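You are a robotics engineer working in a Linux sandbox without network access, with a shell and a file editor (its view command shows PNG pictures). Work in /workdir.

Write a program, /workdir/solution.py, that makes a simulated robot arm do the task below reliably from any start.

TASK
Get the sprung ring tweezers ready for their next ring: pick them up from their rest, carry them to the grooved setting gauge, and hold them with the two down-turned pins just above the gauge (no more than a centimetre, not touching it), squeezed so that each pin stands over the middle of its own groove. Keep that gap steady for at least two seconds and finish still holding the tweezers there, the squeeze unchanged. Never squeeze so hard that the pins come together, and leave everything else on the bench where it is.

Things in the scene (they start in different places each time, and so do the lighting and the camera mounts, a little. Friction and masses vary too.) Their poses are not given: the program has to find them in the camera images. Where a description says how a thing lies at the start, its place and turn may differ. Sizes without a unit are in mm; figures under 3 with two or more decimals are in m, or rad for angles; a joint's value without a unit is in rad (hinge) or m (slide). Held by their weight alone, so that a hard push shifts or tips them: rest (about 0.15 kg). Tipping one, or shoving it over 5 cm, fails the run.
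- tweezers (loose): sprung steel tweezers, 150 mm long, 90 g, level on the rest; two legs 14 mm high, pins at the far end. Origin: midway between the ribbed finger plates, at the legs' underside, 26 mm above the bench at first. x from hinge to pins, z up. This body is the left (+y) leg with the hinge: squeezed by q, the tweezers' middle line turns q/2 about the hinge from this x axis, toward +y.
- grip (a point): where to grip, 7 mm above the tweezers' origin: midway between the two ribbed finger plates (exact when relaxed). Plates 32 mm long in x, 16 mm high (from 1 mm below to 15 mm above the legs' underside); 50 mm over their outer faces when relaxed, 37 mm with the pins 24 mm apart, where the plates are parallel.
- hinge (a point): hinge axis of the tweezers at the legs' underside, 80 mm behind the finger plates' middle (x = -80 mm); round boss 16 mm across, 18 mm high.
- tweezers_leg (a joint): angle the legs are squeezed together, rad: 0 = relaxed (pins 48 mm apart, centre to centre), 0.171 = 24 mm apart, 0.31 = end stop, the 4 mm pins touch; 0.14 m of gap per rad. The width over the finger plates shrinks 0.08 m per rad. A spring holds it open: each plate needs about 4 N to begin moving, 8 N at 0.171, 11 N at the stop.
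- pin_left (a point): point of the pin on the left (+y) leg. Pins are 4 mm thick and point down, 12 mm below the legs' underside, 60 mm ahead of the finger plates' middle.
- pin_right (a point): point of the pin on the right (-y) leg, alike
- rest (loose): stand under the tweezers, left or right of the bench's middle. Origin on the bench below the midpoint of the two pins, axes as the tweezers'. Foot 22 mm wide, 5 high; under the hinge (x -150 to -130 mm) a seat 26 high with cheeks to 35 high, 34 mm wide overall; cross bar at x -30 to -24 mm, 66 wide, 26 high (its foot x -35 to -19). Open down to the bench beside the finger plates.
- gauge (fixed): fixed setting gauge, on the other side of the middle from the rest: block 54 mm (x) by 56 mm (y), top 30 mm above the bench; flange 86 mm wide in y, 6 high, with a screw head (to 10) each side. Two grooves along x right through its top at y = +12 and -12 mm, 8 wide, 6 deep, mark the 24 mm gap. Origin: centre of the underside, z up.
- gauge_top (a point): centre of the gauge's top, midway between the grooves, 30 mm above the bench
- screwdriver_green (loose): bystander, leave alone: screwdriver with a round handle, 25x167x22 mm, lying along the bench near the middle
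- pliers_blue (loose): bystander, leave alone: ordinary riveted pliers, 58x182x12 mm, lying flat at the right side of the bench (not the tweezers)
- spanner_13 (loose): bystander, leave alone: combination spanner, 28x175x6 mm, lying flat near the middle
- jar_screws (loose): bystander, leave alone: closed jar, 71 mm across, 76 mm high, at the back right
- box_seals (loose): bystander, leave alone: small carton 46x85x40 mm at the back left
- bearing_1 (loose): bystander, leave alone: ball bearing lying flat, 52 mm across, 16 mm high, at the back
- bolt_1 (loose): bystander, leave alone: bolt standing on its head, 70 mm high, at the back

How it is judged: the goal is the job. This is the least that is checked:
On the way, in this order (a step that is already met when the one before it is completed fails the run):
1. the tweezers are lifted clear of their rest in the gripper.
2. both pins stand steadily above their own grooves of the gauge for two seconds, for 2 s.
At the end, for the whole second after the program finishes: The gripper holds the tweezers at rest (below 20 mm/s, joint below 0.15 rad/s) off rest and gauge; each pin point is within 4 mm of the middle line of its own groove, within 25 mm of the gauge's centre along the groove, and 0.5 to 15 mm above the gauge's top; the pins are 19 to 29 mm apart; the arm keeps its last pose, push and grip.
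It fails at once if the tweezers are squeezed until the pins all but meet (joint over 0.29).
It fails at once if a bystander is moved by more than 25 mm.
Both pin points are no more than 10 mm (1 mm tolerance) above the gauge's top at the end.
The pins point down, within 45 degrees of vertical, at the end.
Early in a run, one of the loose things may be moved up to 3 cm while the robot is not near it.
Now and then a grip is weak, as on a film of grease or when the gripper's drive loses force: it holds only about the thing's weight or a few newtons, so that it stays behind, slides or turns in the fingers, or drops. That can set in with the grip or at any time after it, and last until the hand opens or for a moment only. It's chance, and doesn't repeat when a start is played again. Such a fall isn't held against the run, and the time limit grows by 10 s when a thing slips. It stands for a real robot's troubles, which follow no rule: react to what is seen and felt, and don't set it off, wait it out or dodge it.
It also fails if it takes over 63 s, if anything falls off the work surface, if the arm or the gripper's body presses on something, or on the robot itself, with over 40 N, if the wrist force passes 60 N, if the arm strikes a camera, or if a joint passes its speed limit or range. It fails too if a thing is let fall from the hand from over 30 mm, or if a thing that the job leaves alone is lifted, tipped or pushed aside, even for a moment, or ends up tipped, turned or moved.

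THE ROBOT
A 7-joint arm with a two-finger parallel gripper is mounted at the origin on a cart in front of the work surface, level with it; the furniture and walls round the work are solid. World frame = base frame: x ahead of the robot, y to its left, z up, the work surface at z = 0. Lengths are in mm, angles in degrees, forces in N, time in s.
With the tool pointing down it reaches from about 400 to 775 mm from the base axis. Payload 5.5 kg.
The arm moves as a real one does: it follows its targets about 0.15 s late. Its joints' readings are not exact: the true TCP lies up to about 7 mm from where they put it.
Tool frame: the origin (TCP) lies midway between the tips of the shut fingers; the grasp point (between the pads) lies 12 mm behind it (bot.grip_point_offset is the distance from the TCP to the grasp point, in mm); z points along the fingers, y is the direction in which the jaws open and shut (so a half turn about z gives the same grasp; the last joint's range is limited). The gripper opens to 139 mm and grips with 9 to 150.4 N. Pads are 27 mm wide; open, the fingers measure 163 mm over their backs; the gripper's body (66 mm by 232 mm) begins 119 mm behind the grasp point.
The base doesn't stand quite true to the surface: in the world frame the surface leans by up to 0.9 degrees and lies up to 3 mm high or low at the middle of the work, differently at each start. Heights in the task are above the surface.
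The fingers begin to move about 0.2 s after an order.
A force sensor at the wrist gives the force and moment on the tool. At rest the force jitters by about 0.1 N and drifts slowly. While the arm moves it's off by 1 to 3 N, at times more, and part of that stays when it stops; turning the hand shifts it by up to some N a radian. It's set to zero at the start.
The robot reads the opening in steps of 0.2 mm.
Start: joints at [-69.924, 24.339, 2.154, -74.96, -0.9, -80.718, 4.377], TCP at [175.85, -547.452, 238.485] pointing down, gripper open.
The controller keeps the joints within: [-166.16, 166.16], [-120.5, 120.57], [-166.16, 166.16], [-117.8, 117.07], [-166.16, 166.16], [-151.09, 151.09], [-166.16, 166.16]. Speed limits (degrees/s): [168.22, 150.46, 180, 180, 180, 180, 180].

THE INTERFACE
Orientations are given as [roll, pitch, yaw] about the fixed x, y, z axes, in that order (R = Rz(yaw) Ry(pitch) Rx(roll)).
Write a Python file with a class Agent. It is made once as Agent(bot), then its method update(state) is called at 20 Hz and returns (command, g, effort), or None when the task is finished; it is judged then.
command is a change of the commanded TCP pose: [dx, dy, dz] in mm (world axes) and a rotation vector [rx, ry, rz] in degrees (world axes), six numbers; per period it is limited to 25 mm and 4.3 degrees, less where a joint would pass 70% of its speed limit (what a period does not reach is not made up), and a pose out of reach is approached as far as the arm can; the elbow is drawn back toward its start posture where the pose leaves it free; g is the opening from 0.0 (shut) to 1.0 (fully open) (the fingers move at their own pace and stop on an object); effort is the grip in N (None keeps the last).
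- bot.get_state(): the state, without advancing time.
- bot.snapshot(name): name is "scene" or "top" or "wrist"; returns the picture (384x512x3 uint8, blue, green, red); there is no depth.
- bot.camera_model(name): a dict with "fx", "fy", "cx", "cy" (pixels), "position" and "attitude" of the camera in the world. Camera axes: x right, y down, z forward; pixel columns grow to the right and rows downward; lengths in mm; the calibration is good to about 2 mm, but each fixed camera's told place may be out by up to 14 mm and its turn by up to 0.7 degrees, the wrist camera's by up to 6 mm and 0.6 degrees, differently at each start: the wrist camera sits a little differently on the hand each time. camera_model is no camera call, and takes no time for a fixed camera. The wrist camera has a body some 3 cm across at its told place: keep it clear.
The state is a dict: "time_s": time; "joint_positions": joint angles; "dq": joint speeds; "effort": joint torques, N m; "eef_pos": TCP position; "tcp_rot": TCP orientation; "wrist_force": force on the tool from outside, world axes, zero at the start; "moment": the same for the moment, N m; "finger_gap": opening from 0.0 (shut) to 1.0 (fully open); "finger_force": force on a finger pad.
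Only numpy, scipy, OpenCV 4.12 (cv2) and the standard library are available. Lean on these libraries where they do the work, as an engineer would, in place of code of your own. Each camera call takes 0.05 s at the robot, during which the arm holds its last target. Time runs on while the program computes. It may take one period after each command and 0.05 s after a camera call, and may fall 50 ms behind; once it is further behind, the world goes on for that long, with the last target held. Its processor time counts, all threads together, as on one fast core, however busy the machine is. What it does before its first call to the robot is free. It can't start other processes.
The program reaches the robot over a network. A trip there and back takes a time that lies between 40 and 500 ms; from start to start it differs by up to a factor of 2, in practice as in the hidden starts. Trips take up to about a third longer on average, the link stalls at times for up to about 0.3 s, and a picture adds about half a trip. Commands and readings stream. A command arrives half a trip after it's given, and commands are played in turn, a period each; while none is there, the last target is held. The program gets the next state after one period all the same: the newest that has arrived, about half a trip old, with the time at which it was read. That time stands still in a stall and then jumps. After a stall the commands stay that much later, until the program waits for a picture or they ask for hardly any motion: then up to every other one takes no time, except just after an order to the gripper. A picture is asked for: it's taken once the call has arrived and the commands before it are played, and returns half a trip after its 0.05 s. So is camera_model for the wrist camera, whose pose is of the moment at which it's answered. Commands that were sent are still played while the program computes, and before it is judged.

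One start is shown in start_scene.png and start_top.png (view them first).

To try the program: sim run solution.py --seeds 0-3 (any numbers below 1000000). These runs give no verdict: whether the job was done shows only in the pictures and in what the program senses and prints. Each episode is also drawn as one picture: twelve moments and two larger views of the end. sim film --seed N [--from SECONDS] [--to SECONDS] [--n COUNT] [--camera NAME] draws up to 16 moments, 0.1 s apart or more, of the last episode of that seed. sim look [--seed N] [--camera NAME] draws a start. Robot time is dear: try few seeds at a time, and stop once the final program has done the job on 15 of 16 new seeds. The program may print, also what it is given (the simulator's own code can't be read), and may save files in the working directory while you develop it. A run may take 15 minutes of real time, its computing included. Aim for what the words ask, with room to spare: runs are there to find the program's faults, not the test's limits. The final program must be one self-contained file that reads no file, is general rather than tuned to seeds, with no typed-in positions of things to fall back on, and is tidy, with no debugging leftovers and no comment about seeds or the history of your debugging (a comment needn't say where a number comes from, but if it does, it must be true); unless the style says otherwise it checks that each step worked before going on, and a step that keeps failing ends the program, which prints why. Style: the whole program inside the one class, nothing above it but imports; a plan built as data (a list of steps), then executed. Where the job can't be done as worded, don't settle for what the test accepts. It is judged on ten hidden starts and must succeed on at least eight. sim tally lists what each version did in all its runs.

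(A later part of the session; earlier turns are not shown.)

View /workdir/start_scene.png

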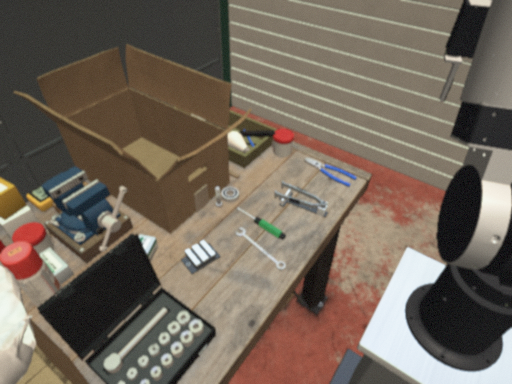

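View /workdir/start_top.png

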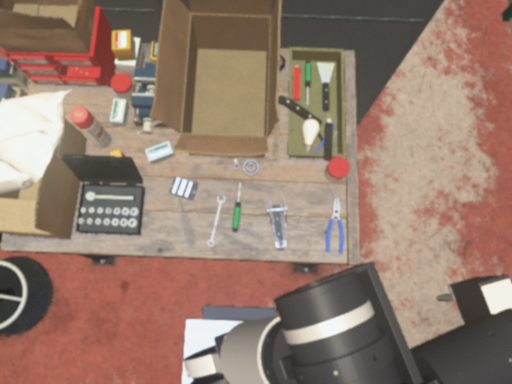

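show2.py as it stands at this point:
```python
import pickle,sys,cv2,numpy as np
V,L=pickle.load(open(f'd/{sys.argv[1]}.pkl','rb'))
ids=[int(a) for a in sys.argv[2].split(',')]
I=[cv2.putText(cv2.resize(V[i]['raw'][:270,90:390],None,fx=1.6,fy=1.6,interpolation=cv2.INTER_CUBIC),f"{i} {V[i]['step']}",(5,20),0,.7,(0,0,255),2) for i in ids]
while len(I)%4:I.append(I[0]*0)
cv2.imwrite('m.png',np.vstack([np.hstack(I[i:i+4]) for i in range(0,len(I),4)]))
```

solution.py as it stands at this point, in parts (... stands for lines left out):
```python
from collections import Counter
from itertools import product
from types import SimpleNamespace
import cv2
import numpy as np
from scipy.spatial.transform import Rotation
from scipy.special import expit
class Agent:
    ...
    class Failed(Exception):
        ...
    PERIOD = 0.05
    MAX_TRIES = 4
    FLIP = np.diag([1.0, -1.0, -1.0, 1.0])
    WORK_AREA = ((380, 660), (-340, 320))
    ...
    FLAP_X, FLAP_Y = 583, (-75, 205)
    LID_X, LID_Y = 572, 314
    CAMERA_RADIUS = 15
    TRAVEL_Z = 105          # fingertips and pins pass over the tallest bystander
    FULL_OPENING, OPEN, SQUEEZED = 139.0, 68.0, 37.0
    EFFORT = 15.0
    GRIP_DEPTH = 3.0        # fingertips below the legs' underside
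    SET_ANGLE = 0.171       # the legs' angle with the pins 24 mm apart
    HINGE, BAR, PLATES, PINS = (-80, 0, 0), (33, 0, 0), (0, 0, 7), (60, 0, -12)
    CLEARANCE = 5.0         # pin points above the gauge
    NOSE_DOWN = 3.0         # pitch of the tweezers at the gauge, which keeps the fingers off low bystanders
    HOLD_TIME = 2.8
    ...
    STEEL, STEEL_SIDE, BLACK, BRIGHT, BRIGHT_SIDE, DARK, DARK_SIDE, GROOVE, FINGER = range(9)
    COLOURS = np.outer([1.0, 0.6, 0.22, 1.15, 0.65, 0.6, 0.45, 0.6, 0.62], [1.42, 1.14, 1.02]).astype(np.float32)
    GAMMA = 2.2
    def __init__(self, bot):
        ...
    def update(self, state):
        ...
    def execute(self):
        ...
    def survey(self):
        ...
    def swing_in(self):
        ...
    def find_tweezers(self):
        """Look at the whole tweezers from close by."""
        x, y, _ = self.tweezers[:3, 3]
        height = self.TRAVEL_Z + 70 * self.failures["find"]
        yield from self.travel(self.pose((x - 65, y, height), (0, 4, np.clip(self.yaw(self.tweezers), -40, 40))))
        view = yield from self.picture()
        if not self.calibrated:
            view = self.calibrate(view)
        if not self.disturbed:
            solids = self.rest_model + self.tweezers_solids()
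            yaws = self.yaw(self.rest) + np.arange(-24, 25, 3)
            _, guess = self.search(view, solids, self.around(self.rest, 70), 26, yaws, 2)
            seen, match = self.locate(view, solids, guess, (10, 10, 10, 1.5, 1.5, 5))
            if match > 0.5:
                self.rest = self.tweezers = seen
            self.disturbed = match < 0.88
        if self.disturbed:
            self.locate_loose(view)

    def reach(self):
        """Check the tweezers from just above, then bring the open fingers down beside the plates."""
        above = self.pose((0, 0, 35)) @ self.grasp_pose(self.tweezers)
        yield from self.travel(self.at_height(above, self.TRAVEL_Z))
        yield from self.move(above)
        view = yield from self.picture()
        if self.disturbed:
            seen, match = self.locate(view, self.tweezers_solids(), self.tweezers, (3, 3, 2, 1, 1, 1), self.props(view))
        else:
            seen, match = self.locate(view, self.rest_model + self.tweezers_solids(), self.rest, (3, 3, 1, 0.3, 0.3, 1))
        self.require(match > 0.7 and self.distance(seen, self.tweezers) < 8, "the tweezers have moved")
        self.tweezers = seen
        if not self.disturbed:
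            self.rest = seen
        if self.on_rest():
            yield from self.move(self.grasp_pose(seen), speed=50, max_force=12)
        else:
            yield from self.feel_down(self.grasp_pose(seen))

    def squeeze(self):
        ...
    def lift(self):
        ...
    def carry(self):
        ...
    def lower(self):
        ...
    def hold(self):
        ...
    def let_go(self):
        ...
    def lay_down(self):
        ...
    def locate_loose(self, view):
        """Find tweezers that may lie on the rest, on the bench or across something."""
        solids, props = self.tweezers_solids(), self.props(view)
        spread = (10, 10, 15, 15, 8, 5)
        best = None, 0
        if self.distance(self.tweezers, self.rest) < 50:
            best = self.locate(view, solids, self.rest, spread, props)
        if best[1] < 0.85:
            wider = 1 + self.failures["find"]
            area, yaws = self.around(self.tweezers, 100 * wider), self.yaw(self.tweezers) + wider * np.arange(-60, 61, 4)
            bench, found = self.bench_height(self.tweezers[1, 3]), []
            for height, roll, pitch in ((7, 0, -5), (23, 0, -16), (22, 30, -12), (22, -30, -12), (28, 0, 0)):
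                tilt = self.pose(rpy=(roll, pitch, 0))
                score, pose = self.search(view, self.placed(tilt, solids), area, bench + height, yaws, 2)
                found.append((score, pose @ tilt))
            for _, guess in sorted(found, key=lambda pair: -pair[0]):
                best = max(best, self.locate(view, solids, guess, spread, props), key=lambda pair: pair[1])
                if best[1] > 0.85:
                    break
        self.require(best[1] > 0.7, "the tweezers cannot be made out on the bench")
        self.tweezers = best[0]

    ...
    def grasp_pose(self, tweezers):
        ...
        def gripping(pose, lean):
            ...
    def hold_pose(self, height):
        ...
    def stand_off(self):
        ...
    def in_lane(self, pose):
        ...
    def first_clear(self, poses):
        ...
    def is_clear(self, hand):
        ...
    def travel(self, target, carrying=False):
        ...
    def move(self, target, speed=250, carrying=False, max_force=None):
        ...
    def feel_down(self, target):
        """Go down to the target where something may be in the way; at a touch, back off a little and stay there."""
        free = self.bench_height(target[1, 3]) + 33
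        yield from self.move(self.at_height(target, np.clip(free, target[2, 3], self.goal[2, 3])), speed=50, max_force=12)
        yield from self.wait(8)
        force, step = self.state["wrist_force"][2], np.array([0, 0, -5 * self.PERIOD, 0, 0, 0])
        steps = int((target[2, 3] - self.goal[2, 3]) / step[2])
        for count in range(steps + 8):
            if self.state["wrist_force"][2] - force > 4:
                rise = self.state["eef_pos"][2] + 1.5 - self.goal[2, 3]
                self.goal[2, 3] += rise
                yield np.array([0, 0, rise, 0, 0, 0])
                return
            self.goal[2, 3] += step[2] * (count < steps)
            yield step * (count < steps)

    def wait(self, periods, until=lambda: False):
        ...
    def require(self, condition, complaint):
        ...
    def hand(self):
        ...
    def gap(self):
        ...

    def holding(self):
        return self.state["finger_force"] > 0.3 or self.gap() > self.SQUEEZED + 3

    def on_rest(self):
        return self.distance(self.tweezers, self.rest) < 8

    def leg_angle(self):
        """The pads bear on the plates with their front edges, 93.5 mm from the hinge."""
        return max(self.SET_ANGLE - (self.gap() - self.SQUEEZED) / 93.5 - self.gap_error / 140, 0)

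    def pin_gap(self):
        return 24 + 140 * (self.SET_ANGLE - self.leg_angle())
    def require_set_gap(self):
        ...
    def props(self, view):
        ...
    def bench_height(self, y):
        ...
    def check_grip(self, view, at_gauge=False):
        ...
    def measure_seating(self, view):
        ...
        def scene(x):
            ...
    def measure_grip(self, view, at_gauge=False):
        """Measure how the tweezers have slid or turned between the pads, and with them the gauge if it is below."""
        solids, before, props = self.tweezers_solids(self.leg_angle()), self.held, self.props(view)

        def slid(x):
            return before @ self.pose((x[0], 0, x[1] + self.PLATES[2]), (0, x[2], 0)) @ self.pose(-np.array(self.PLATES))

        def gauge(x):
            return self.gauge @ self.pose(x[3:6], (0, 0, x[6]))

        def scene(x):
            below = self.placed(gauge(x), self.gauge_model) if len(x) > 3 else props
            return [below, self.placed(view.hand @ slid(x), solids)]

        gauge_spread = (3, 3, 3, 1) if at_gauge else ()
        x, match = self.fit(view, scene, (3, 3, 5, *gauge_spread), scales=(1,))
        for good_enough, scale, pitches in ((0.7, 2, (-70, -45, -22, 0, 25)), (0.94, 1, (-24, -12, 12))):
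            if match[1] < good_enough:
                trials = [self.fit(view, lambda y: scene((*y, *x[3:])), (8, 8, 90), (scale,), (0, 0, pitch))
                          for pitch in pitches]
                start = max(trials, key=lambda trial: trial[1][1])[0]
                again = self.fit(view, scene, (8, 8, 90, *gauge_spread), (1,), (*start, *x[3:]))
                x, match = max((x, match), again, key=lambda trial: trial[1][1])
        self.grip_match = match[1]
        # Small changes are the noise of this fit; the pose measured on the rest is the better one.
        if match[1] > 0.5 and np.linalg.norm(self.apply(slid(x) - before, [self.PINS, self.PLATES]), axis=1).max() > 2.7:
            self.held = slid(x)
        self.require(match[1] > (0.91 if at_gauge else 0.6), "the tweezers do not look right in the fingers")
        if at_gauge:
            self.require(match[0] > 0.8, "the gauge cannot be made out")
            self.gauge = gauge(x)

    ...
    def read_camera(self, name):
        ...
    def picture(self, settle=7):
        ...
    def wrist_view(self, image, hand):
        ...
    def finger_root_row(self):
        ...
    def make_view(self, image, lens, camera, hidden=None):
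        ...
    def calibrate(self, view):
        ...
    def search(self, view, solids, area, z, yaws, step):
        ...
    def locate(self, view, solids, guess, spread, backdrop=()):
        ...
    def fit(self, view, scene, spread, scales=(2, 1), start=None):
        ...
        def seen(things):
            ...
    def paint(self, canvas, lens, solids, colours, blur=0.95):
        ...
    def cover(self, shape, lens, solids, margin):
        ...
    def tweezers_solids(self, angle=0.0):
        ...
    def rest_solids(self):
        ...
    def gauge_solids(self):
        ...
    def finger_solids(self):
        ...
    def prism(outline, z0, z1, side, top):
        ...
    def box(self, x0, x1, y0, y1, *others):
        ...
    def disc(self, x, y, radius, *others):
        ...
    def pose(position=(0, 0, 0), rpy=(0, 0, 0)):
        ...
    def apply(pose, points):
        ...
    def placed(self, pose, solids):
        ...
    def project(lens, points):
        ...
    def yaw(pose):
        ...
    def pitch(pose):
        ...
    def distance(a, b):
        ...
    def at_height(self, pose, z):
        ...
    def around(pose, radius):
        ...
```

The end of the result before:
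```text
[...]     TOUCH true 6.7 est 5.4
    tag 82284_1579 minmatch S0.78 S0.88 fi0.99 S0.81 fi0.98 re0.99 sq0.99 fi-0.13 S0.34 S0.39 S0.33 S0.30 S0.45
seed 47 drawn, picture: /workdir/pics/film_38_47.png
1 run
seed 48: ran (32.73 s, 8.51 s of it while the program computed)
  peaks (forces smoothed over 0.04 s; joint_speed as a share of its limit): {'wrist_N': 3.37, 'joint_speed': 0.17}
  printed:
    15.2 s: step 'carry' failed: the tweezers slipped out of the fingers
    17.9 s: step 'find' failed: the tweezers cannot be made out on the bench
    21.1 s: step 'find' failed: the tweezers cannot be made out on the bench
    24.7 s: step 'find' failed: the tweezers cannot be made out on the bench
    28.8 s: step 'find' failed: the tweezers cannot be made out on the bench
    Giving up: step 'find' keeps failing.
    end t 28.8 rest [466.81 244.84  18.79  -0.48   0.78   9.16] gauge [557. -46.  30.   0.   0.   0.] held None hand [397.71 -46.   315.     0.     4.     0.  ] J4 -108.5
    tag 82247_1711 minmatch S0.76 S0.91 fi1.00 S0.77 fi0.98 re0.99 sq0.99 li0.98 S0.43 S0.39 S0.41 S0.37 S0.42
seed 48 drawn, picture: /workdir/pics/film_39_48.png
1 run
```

```bash
cd /workdir; python3 show2.py 82247_1711 3,4,5,6,8,10,12; cp m.png m2.png; python3 show2.py 82284_1579 2,3,4,5; python3 -c "
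import cv2,numpy as np
cv2.imwrite('m.png',np.vstack([cv2.imread('m2.png'),cv2.imread('m.png')]))"; sim film --seed 46 --from 16 --to 40 --n 16 --camera wrist
```

View /workdir/m.png

View /workdir/pics/film_39_48.png

```text
picture: /workdir/pics/part_1_46.png
```

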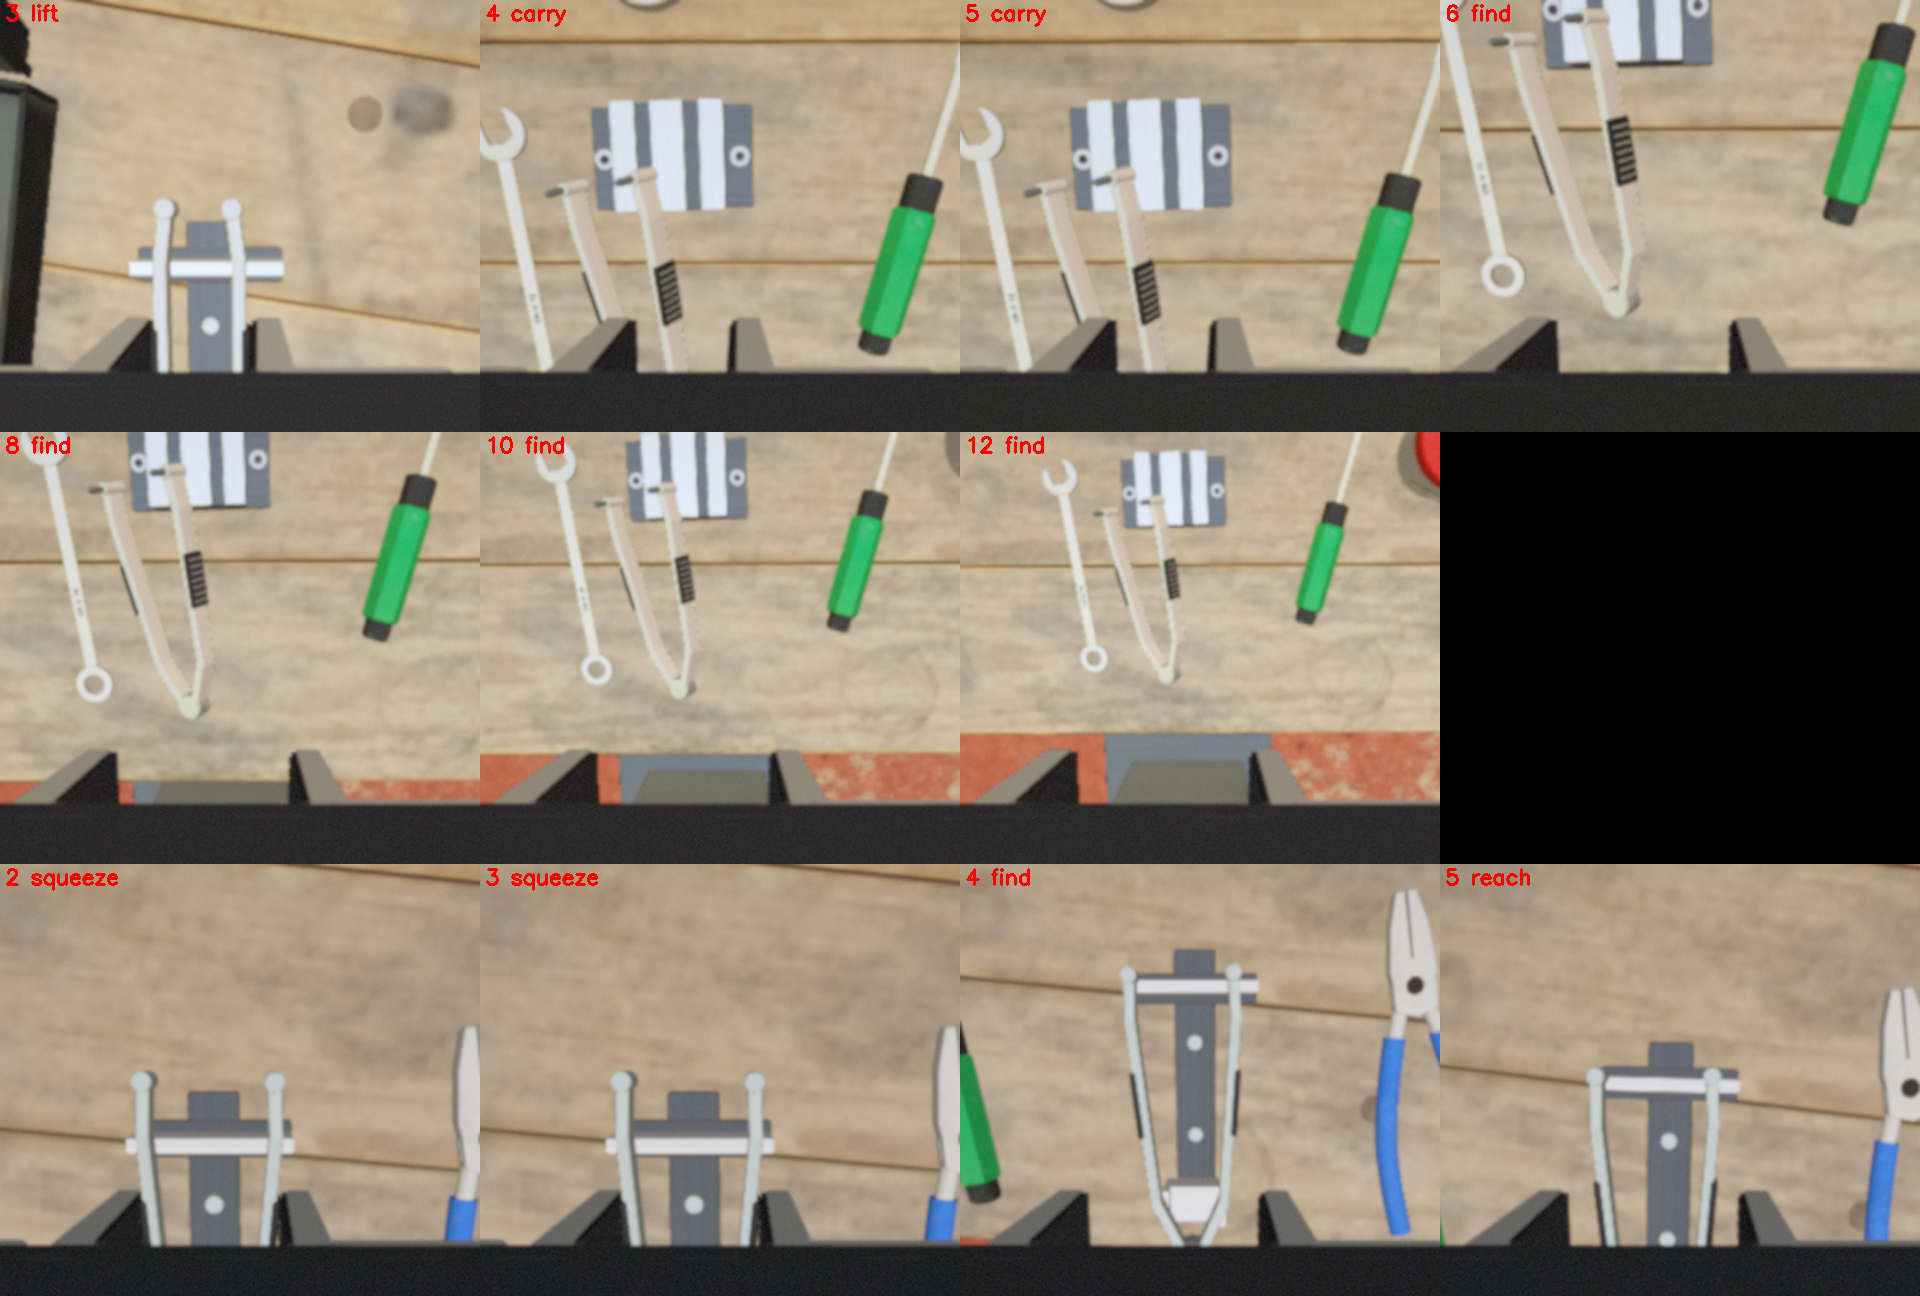

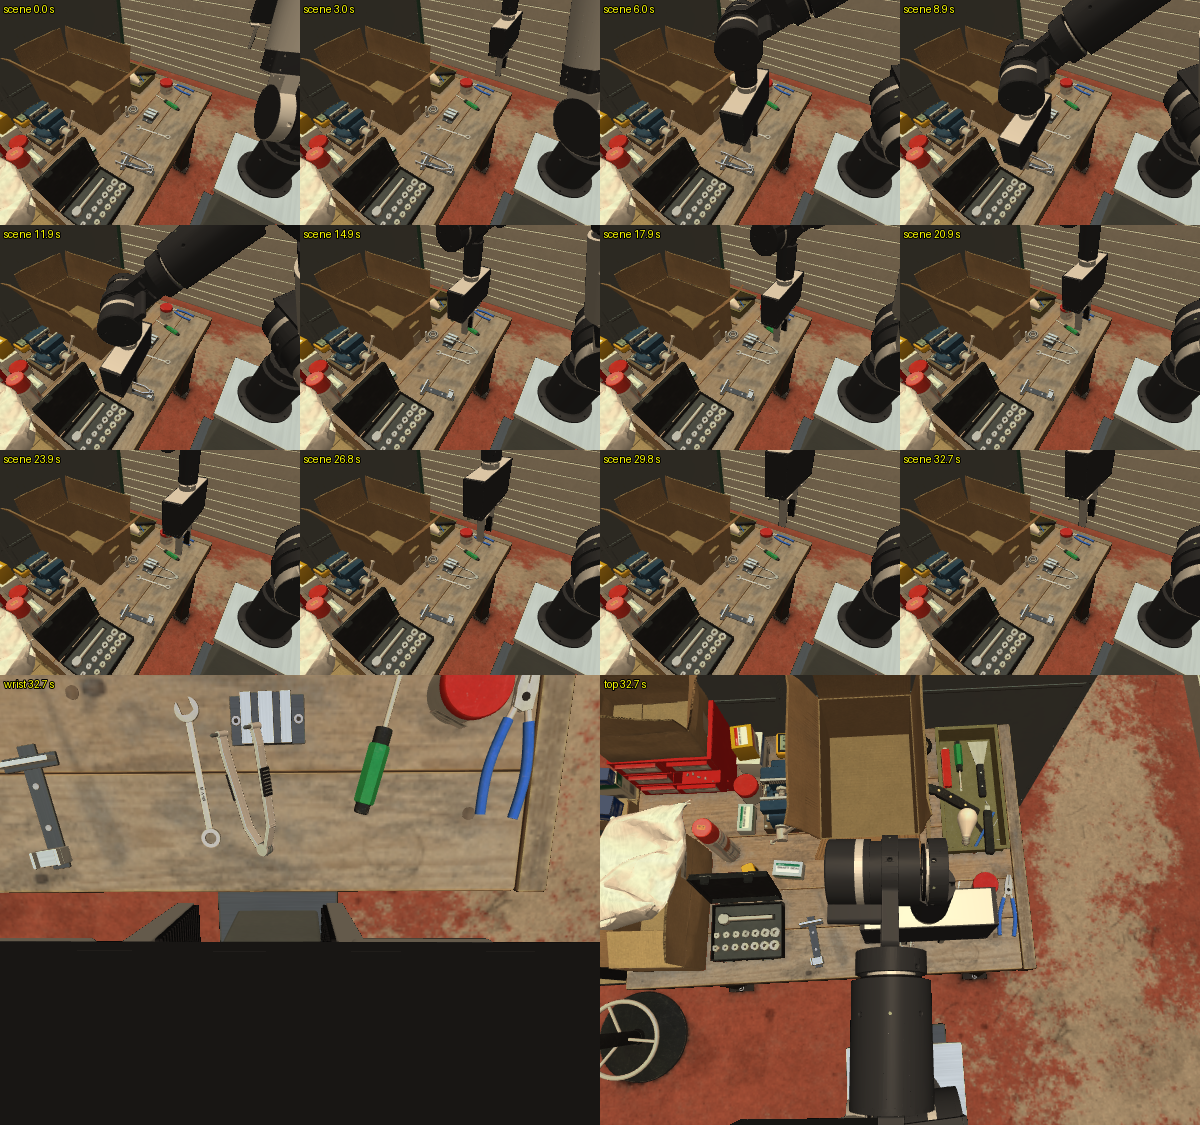

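View /workdir/pics/part_1_46.png

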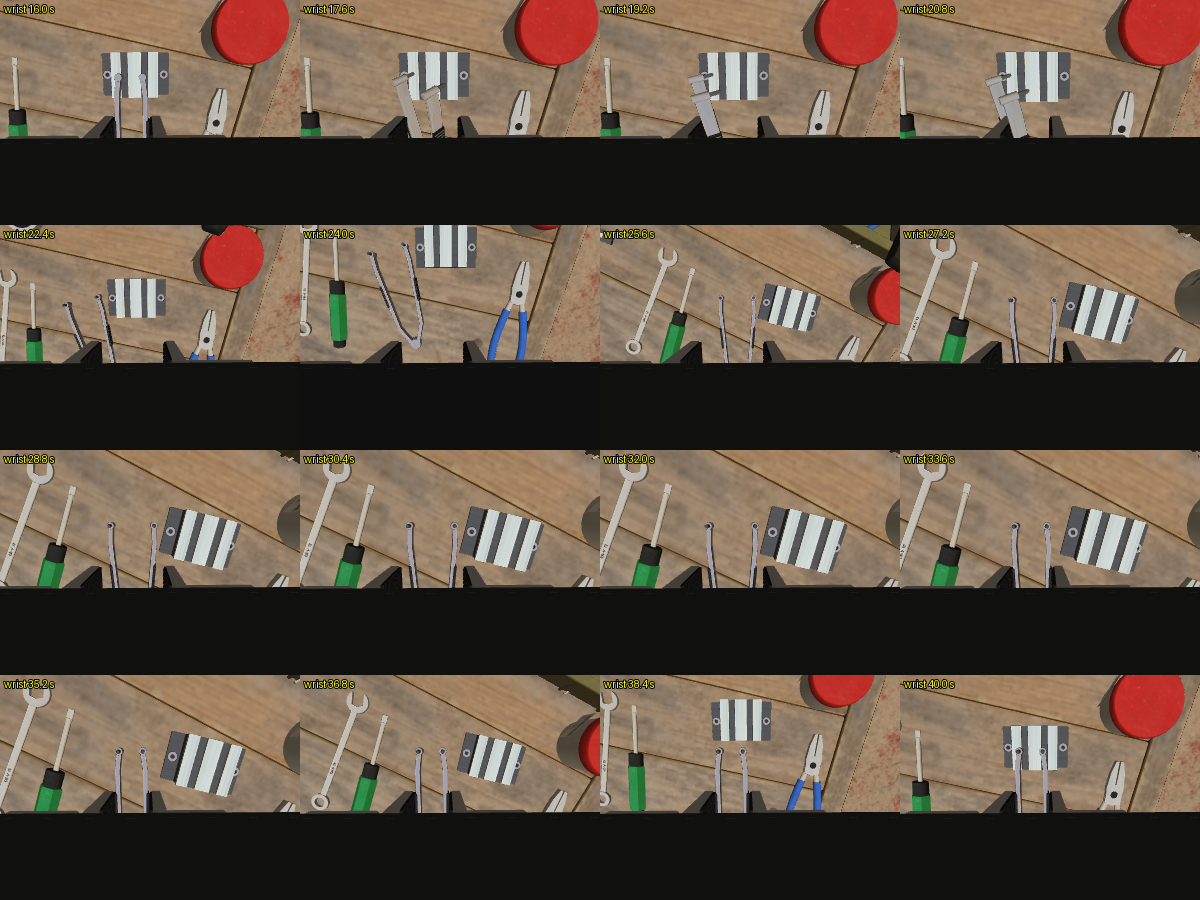

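```bash
cd /workdir; python3 - <<'E'
s=open('solution.py').read()
def rep(a,b,n=1):
    global s
    assert s.count(a)>=1,a
    s=s.replace(a,b)
rep('''        self.tweezers = seen
        if not self.disturbed:
''','''        self.require(not self.disturbed or not self.pins_up(view, seen), "the tweezers lie upside down")
        self.tweezers = seen
        if not self.disturbed:
''')
rep("    def leg_angle(self)",'''    def pins_up(self, view, tweezers):
        """Seen from above, the black pins show on the steel heads only if the tweezers have turned over."""
        spots = self.apply(np.linalg.inv(view.camera) @ tweezers, list(product((58.5, 48), (24.2, -24.2), (16,))))
        grey = view.image.mean(2)
        shades = [cv2.getRectSubPix(grey, (3, 3), tuple(pixel)).mean() for pixel in self.project(view.lens, spots)]
        return sum(shades[:2]) < 0.8 * sum(shades[2:])

    def leg_angle(self)''')
rep('''            area, yaws = self.around(self.tweezers, 100 * wider), self.yaw(self.tweezers) + wider * np.arange(-60, 61, 4)
''','''            area = self.around(self.tweezers, 100 * wider)
            yaws = self.yaw(self.tweezers) + wider * np.arange(-60, 61, 4)
''')
rep('''        free = self.bench_height(target[1, 3]) + 33
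        yield from self.move(self.at_height(target, np.clip(free, target[2, 3], self.goal[2, 3])), speed=50, max_force=12)
''','''        free = np.clip(self.bench_height(target[1, 3]) + 33, target[2, 3], self.goal[2, 3])
        yield from self.move(self.at_height(target, free), speed=50, max_force=12)
''')
rep('''            return before @ self.pose((x[0], 0, x[1] + self.PLATES[2]), (0, x[2], 0)) @ self.pose(-np.array(self.PLATES))
''','''            plates = np.array(self.PLATES)
            return before @ self.pose(plates + (x[0], 0, x[1]), (0, x[2], 0)) @ self.pose(-plates)
''')
rep('''        if match[1] > 0.5 and np.linalg.norm(self.apply(slid(x) - before, [self.PINS, self.PLATES]), axis=1).max() > 2.7:
''','''        change = np.linalg.norm(self.apply(slid(x) - before, [self.PINS, self.PLATES]), axis=1).max()
        if match[1] > 0.5 and change > 2.7:
''')
rep('''        for good_enough, scale''','''        # A poor match may be a false minimum: try again from other pitches, far apart first, then close by.
        for good_enough, scale''')
open('solution.py','w').write(s)
E
awk 'length>120{print FILENAME":"NR": "length}' solution.py
cat > t14.py <<'E'
import pickle,numpy as np,glob,cv2
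from itertools import product
from solution import Agent
class A(Agent):
    def __init__(s): s.rest_model,s.gauge_model=s.rest_solids(),s.gauge_solids()
for f in sorted(glob.glob('d/8*.pkl')):
    V,L=pickle.load(open(f,'rb'))
    for i,w in enumerate(V[:-1]):
        if w['step']=='reach' and V[i+1]['step']=='squeeze' and i>1:
            a=A();a.__dict__.update(w);v=a.wrist_view(a.raw,a.hand());T=V[i+1]['tweezers']
            sp=a.apply(np.linalg.inv(v.camera)@T,list(product((58.5,48),(24.2,-24.2),(16,))))
            sh=[cv2.getRectSubPix(v.image.mean(2),(3,3),tuple(p)).mean() for p in a.project(v.lens,sp)]
            print(f,i,a.pins_up(v,T),round(sum(sh[:2])/sum(sh[2:]),2))
E
python3 t14.py
```

```bash
cd /workdir; sim run solution.py --seeds 200-207 | grep -v drawn
```

```text
d/82214_8394.pkl 6 False 0.99
d/82214_8394.pkl 11 False 0.99
d/82214_8394.pkl 16 False 0.98
d/82242_9375.pkl 15 False 1.0
d/82247_129.pkl 7 False 0.97
d/82247_129.pkl 12 False 0.97
d/82247_621.pkl 11 True 0.47
d/82247_9138.pkl 7 False 0.97
d/82284_1579.pkl 5 False 0.99
d/82288_476.pkl 6 False 0.99
d/82326_1175.pkl 9 False 1.04
d/82330_321.pkl 8 False 0.99
```

```text
seed 200: ran (21.16 s, 0.97 s of it while the program computed)
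  peaks (forces smoothed over 0.04 s; joint_speed as a share of its limit): {'wrist_N': 3.96, 'joint_speed': 0.2}
  printed:
    Holding: pins 23.8 mm apart, 5.5 mm above the gauge, +0.0 mm across and +0.4 mm along the grooves.
seed 201: ran (21.5 s, 1.89 s of it while the program computed)
  peaks (forces smoothed over 0.04 s; joint_speed as a share of its limit): {'wrist_N': 3.66, 'joint_speed': 0.26}
  printed:
    Holding: pins 23.9 mm apart, 5.0 mm above the gauge, -0.4 mm across and +0.1 mm along the grooves.
seed 202: ran (21.72 s, 1.52 s of it while the program computed)
  peaks (forces smoothed over 0.04 s; joint_speed as a share of its limit): {'wrist_N': 3.63, 'joint_speed': 0.18}
  printed:
    Holding: pins 23.9 mm apart, 5.2 mm above the gauge, -0.4 mm across and +0.2 mm along the grooves.
seed 203: ran (21.64 s, 1.81 s of it while the program computed)
  peaks (forces smoothed over 0.04 s; joint_speed as a share of its limit): {'wrist_N': 3.63, 'joint_speed': 0.17}
  printed:
    Holding: pins 23.9 mm apart, 5.3 mm above the gauge, +0.1 mm across and +0.4 mm along the grooves.
seed 204: ran (21.59 s, 1.6 s of it while the program computed)
  peaks (forces smoothed over 0.04 s; joint_speed as a share of its limit): {'wrist_N': 4.64, 'joint_speed': 0.18}
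  printed:
    Holding: pins 23.9 mm apart, 5.8 mm above the gauge, -0.3 mm across and +0.2 mm along the grooves.
seed 205: ran (21.61 s, 1.68 s of it while the program computed)
  peaks (forces smoothed over 0.04 s; joint_speed as a share of its limit): {'wrist_N': 4.47, 'joint_speed': 0.19}
  printed:
    Holding: pins 23.9 mm apart, 5.8 mm above the gauge, +0.1 mm across and +0.1 mm along the grooves.
seed 206: ran (19.73 s, 1.89 s of it while the program computed)
  peaks (forces smoothed over 0.04 s; joint_speed as a share of its limit): {'wrist_N': 3.9, 'joint_speed': 0.18}
  printed:
    Holding: pins 23.7 mm apart, 6.1 mm above the gauge, -0.1 mm across and +0.1 mm along the grooves.
seed 207: ran (21.56 s, 1.53 s of it while the program computed)
  peaks (forces smoothed over 0.04 s; joint_speed as a share of its limit): {'wrist_N': 3.51, 'joint_speed': 0.17}
  printed:
    Holding: pins 23.8 mm apart, 6.3 mm above the gauge, -0.3 mm across and +0.7 mm along the grooves.
8 run
```

```bash
cd /workdir; sim run solution.py --seeds 208-215 | grep -v drawn; python3 - <<'E'
import cv2,glob,numpy as np,os
W=[];T=[]
for s in range(200,216):
    im=cv2.imread(max(glob.glob(f'/workdir/pics/film_*_{s}.png'),key=os.path.getmtime))
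    W.append(cv2.putText(im[700:980,130:430].copy(),str(s),(5,20),0,.7,(0,0,255),2))
    T.append(cv2.resize(im[800:1000,700:1060],(300,167)))
I=[np.vstack(p) for p in zip(W,T)]+[np.zeros((447,300,3),'u1')]*2
cv2.imwrite('/workdir/m.png',np.vstack([np.hstack(I[i:i+6]) for i in range(0,18,6)]))
E
```

View /workdir/m.png

```text
seed 208: ran (21.14 s, 1.46 s of it while the program computed)
  peaks (forces smoothed over 0.04 s; joint_speed as a share of its limit): {'wrist_N': 3.79, 'joint_speed': 0.27}
  printed:
    Holding: pins 23.9 mm apart, 5.7 mm above the gauge, -0.0 mm across and +0.2 mm along the grooves.
seed 209: ran (19.61 s, 1.23 s of it while the program computed)
  peaks (forces smoothed over 0.04 s; joint_speed as a share of its limit): {'wrist_N': 4.11, 'joint_speed': 0.19}
  printed:
    Holding: pins 23.9 mm apart, 6.4 mm above the gauge, -0.0 mm across and +0.2 mm along the grooves.
seed 210: ran (23.0 s, 1.62 s of it while the program computed)
  peaks (forces smoothed over 0.04 s; joint_speed as a share of its limit): {'wrist_N': 3.71, 'joint_speed': 0.16}
  printed:
    Holding: pins 23.9 mm apart, 5.9 mm above the gauge, +0.1 mm across and +0.2 mm along the grooves.
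seed 211: ran (22.22 s, 1.6 s of it while the program computed)
  peaks (forces smoothed over 0.04 s; joint_speed as a share of its limit): {'wrist_N': 3.83, 'joint_speed': 0.17}
  printed:
    Holding: pins 23.7 mm apart, 5.2 mm above the gauge, -0.1 mm across and +0.2 mm along the grooves.
seed 212: ran (19.53 s, 1.02 s of it while the program computed)
  peaks (forces smoothed over 0.04 s; joint_speed as a share of its limit): {'wrist_N': 3.71, 'joint_speed': 0.23}
  printed:
    Holding: pins 23.9 mm apart, 5.4 mm above the gauge, +0.1 mm across and -0.2 mm along the grooves.
seed 213: ran (20.02 s, 2.01 s of it while the program computed)
  peaks (forces smoothed over 0.04 s; joint_speed as a share of its limit): {'wrist_N': 3.57, 'joint_speed': 0.23}
  printed:
    Holding: pins 23.9 mm apart, 5.6 mm above the gauge, -0.2 mm across and +0.3 mm along the grooves.
seed 214: ran (21.23 s, 1.94 s of it while the program computed)
  peaks (forces smoothed over 0.04 s; joint_speed as a share of its limit): {'wrist_N': 3.73, 'joint_speed': 0.22}
  printed:
    Holding: pins 23.9 mm apart, 4.7 mm above the gauge, -0.1 mm across and +0.1 mm along the grooves.
seed 215: ran (21.53 s, 1.76 s of it while the program computed)
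  peaks (forces smoothed over 0.04 s; joint_speed as a share of its limit): {'wrist_N': 3.83, 'joint_speed': 0.19}
  printed:
    Holding: pins 24.0 mm apart, 5.0 mm above the gauge, -0.0 mm across and -0.1 mm along the grooves.
8 run
```

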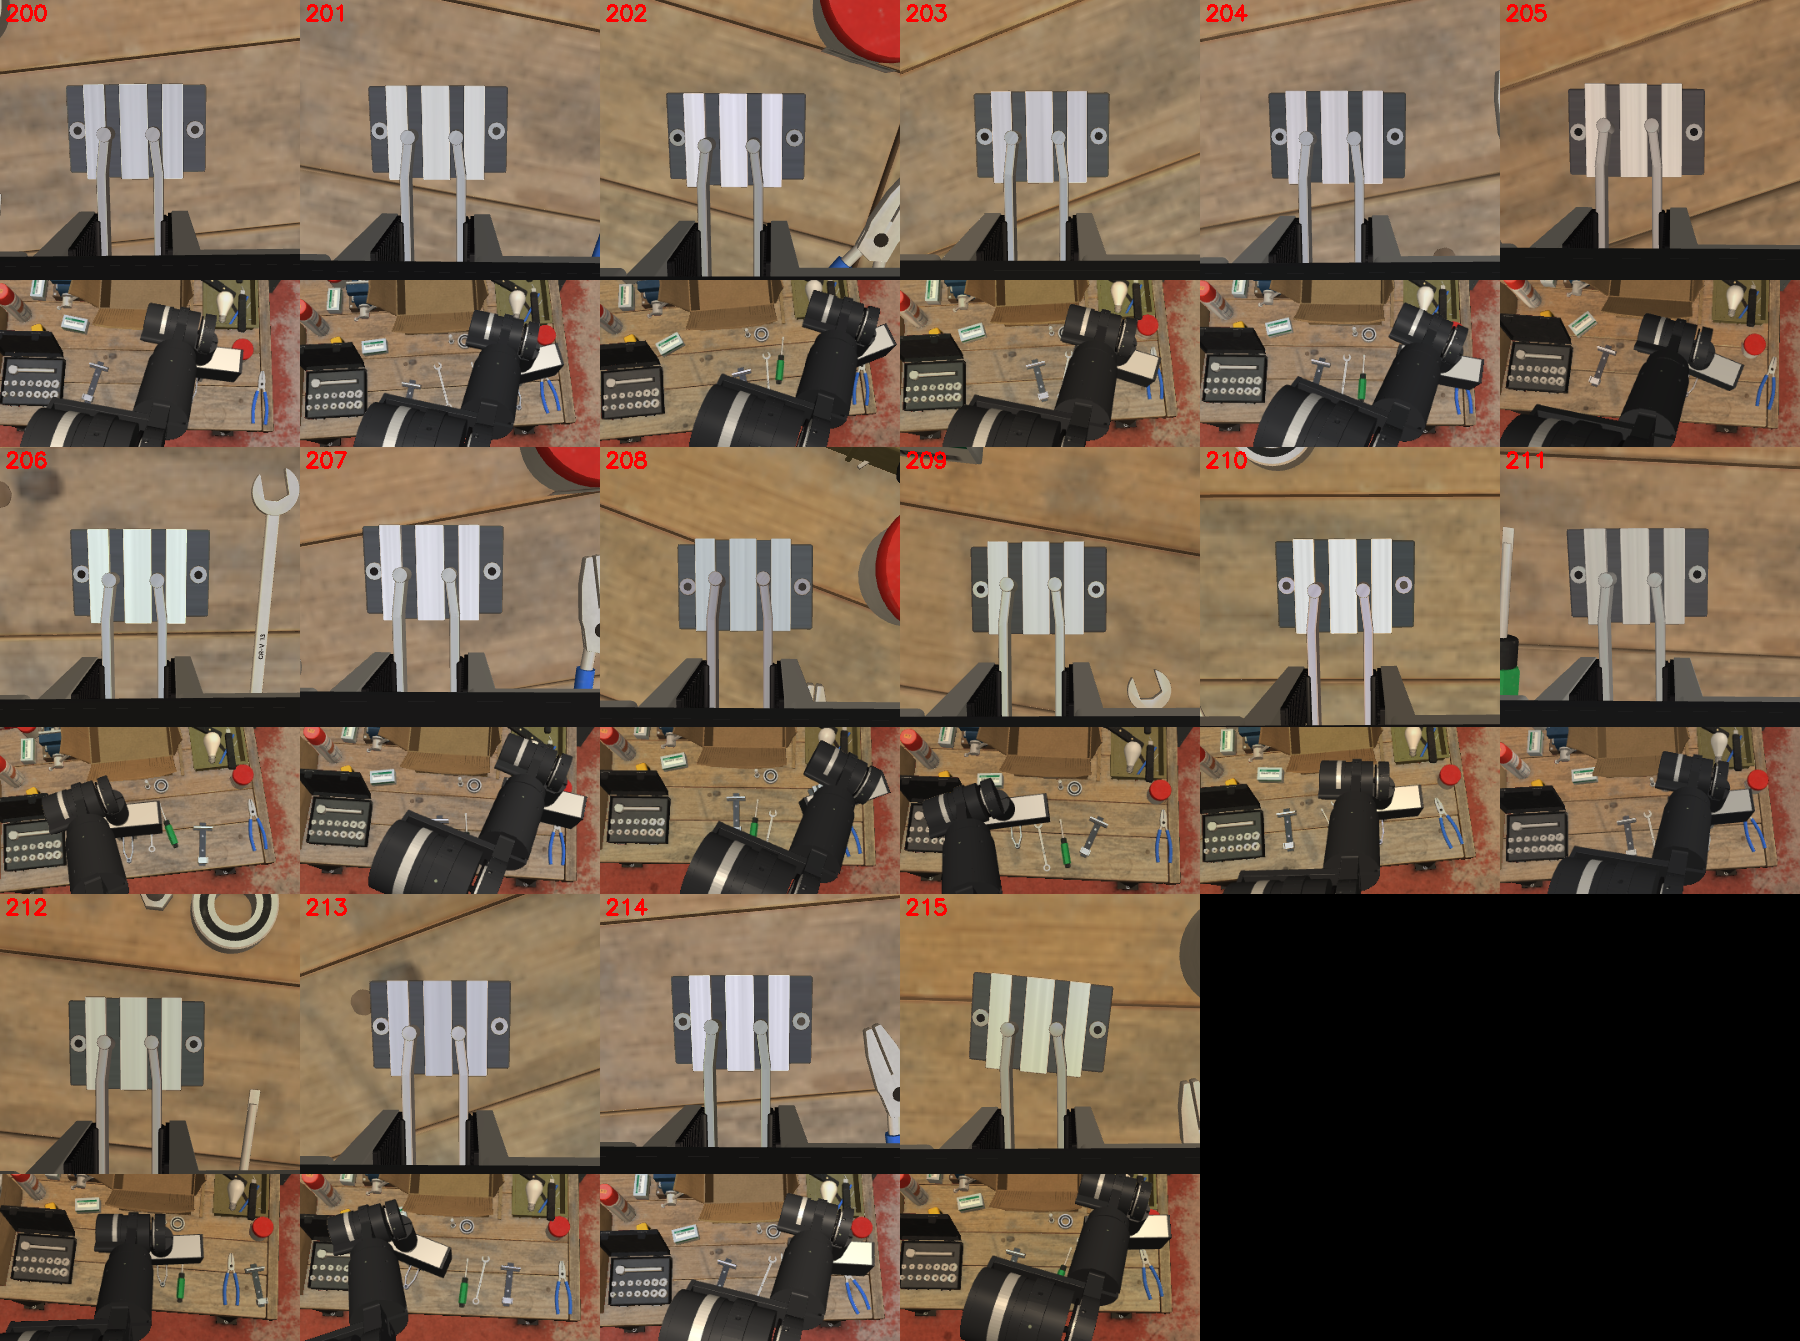

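```bash
cd /workdir; sim tally | tail -8; grep -n -i "seed\|debug\|open(" solution.py; head -11 solution.py; wc -l solution.py
```

```text
version 15, dev.py: 1 runs, on seeds 43; peak wrist force 7 N, highest fall 0 mm, largest shift of a thing to be left alone 0 mm
version 16, dev.py: 1 runs, on seeds 44; peak wrist force 9 N, highest fall 10 mm, largest shift of a thing to be left alone 0 mm
version 17, dev.py: 1 runs, on seeds 45; peak wrist force 4 N, highest fall 0 mm, largest shift of a thing to be left alone 0 mm
version 18, dev.py: 1 runs, on seeds 45; peak wrist force 14 N, highest fall 0 mm, largest shift of a thing to be left alone 0 mm
version 19, dev.py: 1 runs, on seeds 46; peak wrist force 8 N, highest fall 6 mm, largest shift of a thing to be left alone 0 mm
version 20, dev.py: 1 runs, on seeds 47; peak wrist force 4 N, highest fall 49 mm, largest shift of a thing to be left alone 0 mm
version 21, dev.py: 1 runs, on seeds 48; peak wrist force 3 N, highest fall 84 mm, largest shift of a thing to be left alone 0 mm
version 22, solution.py as it stands: 16 runs, on seeds 200-215; peak wrist force 5 N, highest fall 0 mm, largest shift of a thing to be left alone 0 mm
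from collections import Counter
from itertools import product
from types import SimpleNamespace

import cv2
import numpy as np
from scipy.spatial.transform import Rotation
from scipy.special import expit


class Agent:
757 solution.py
```

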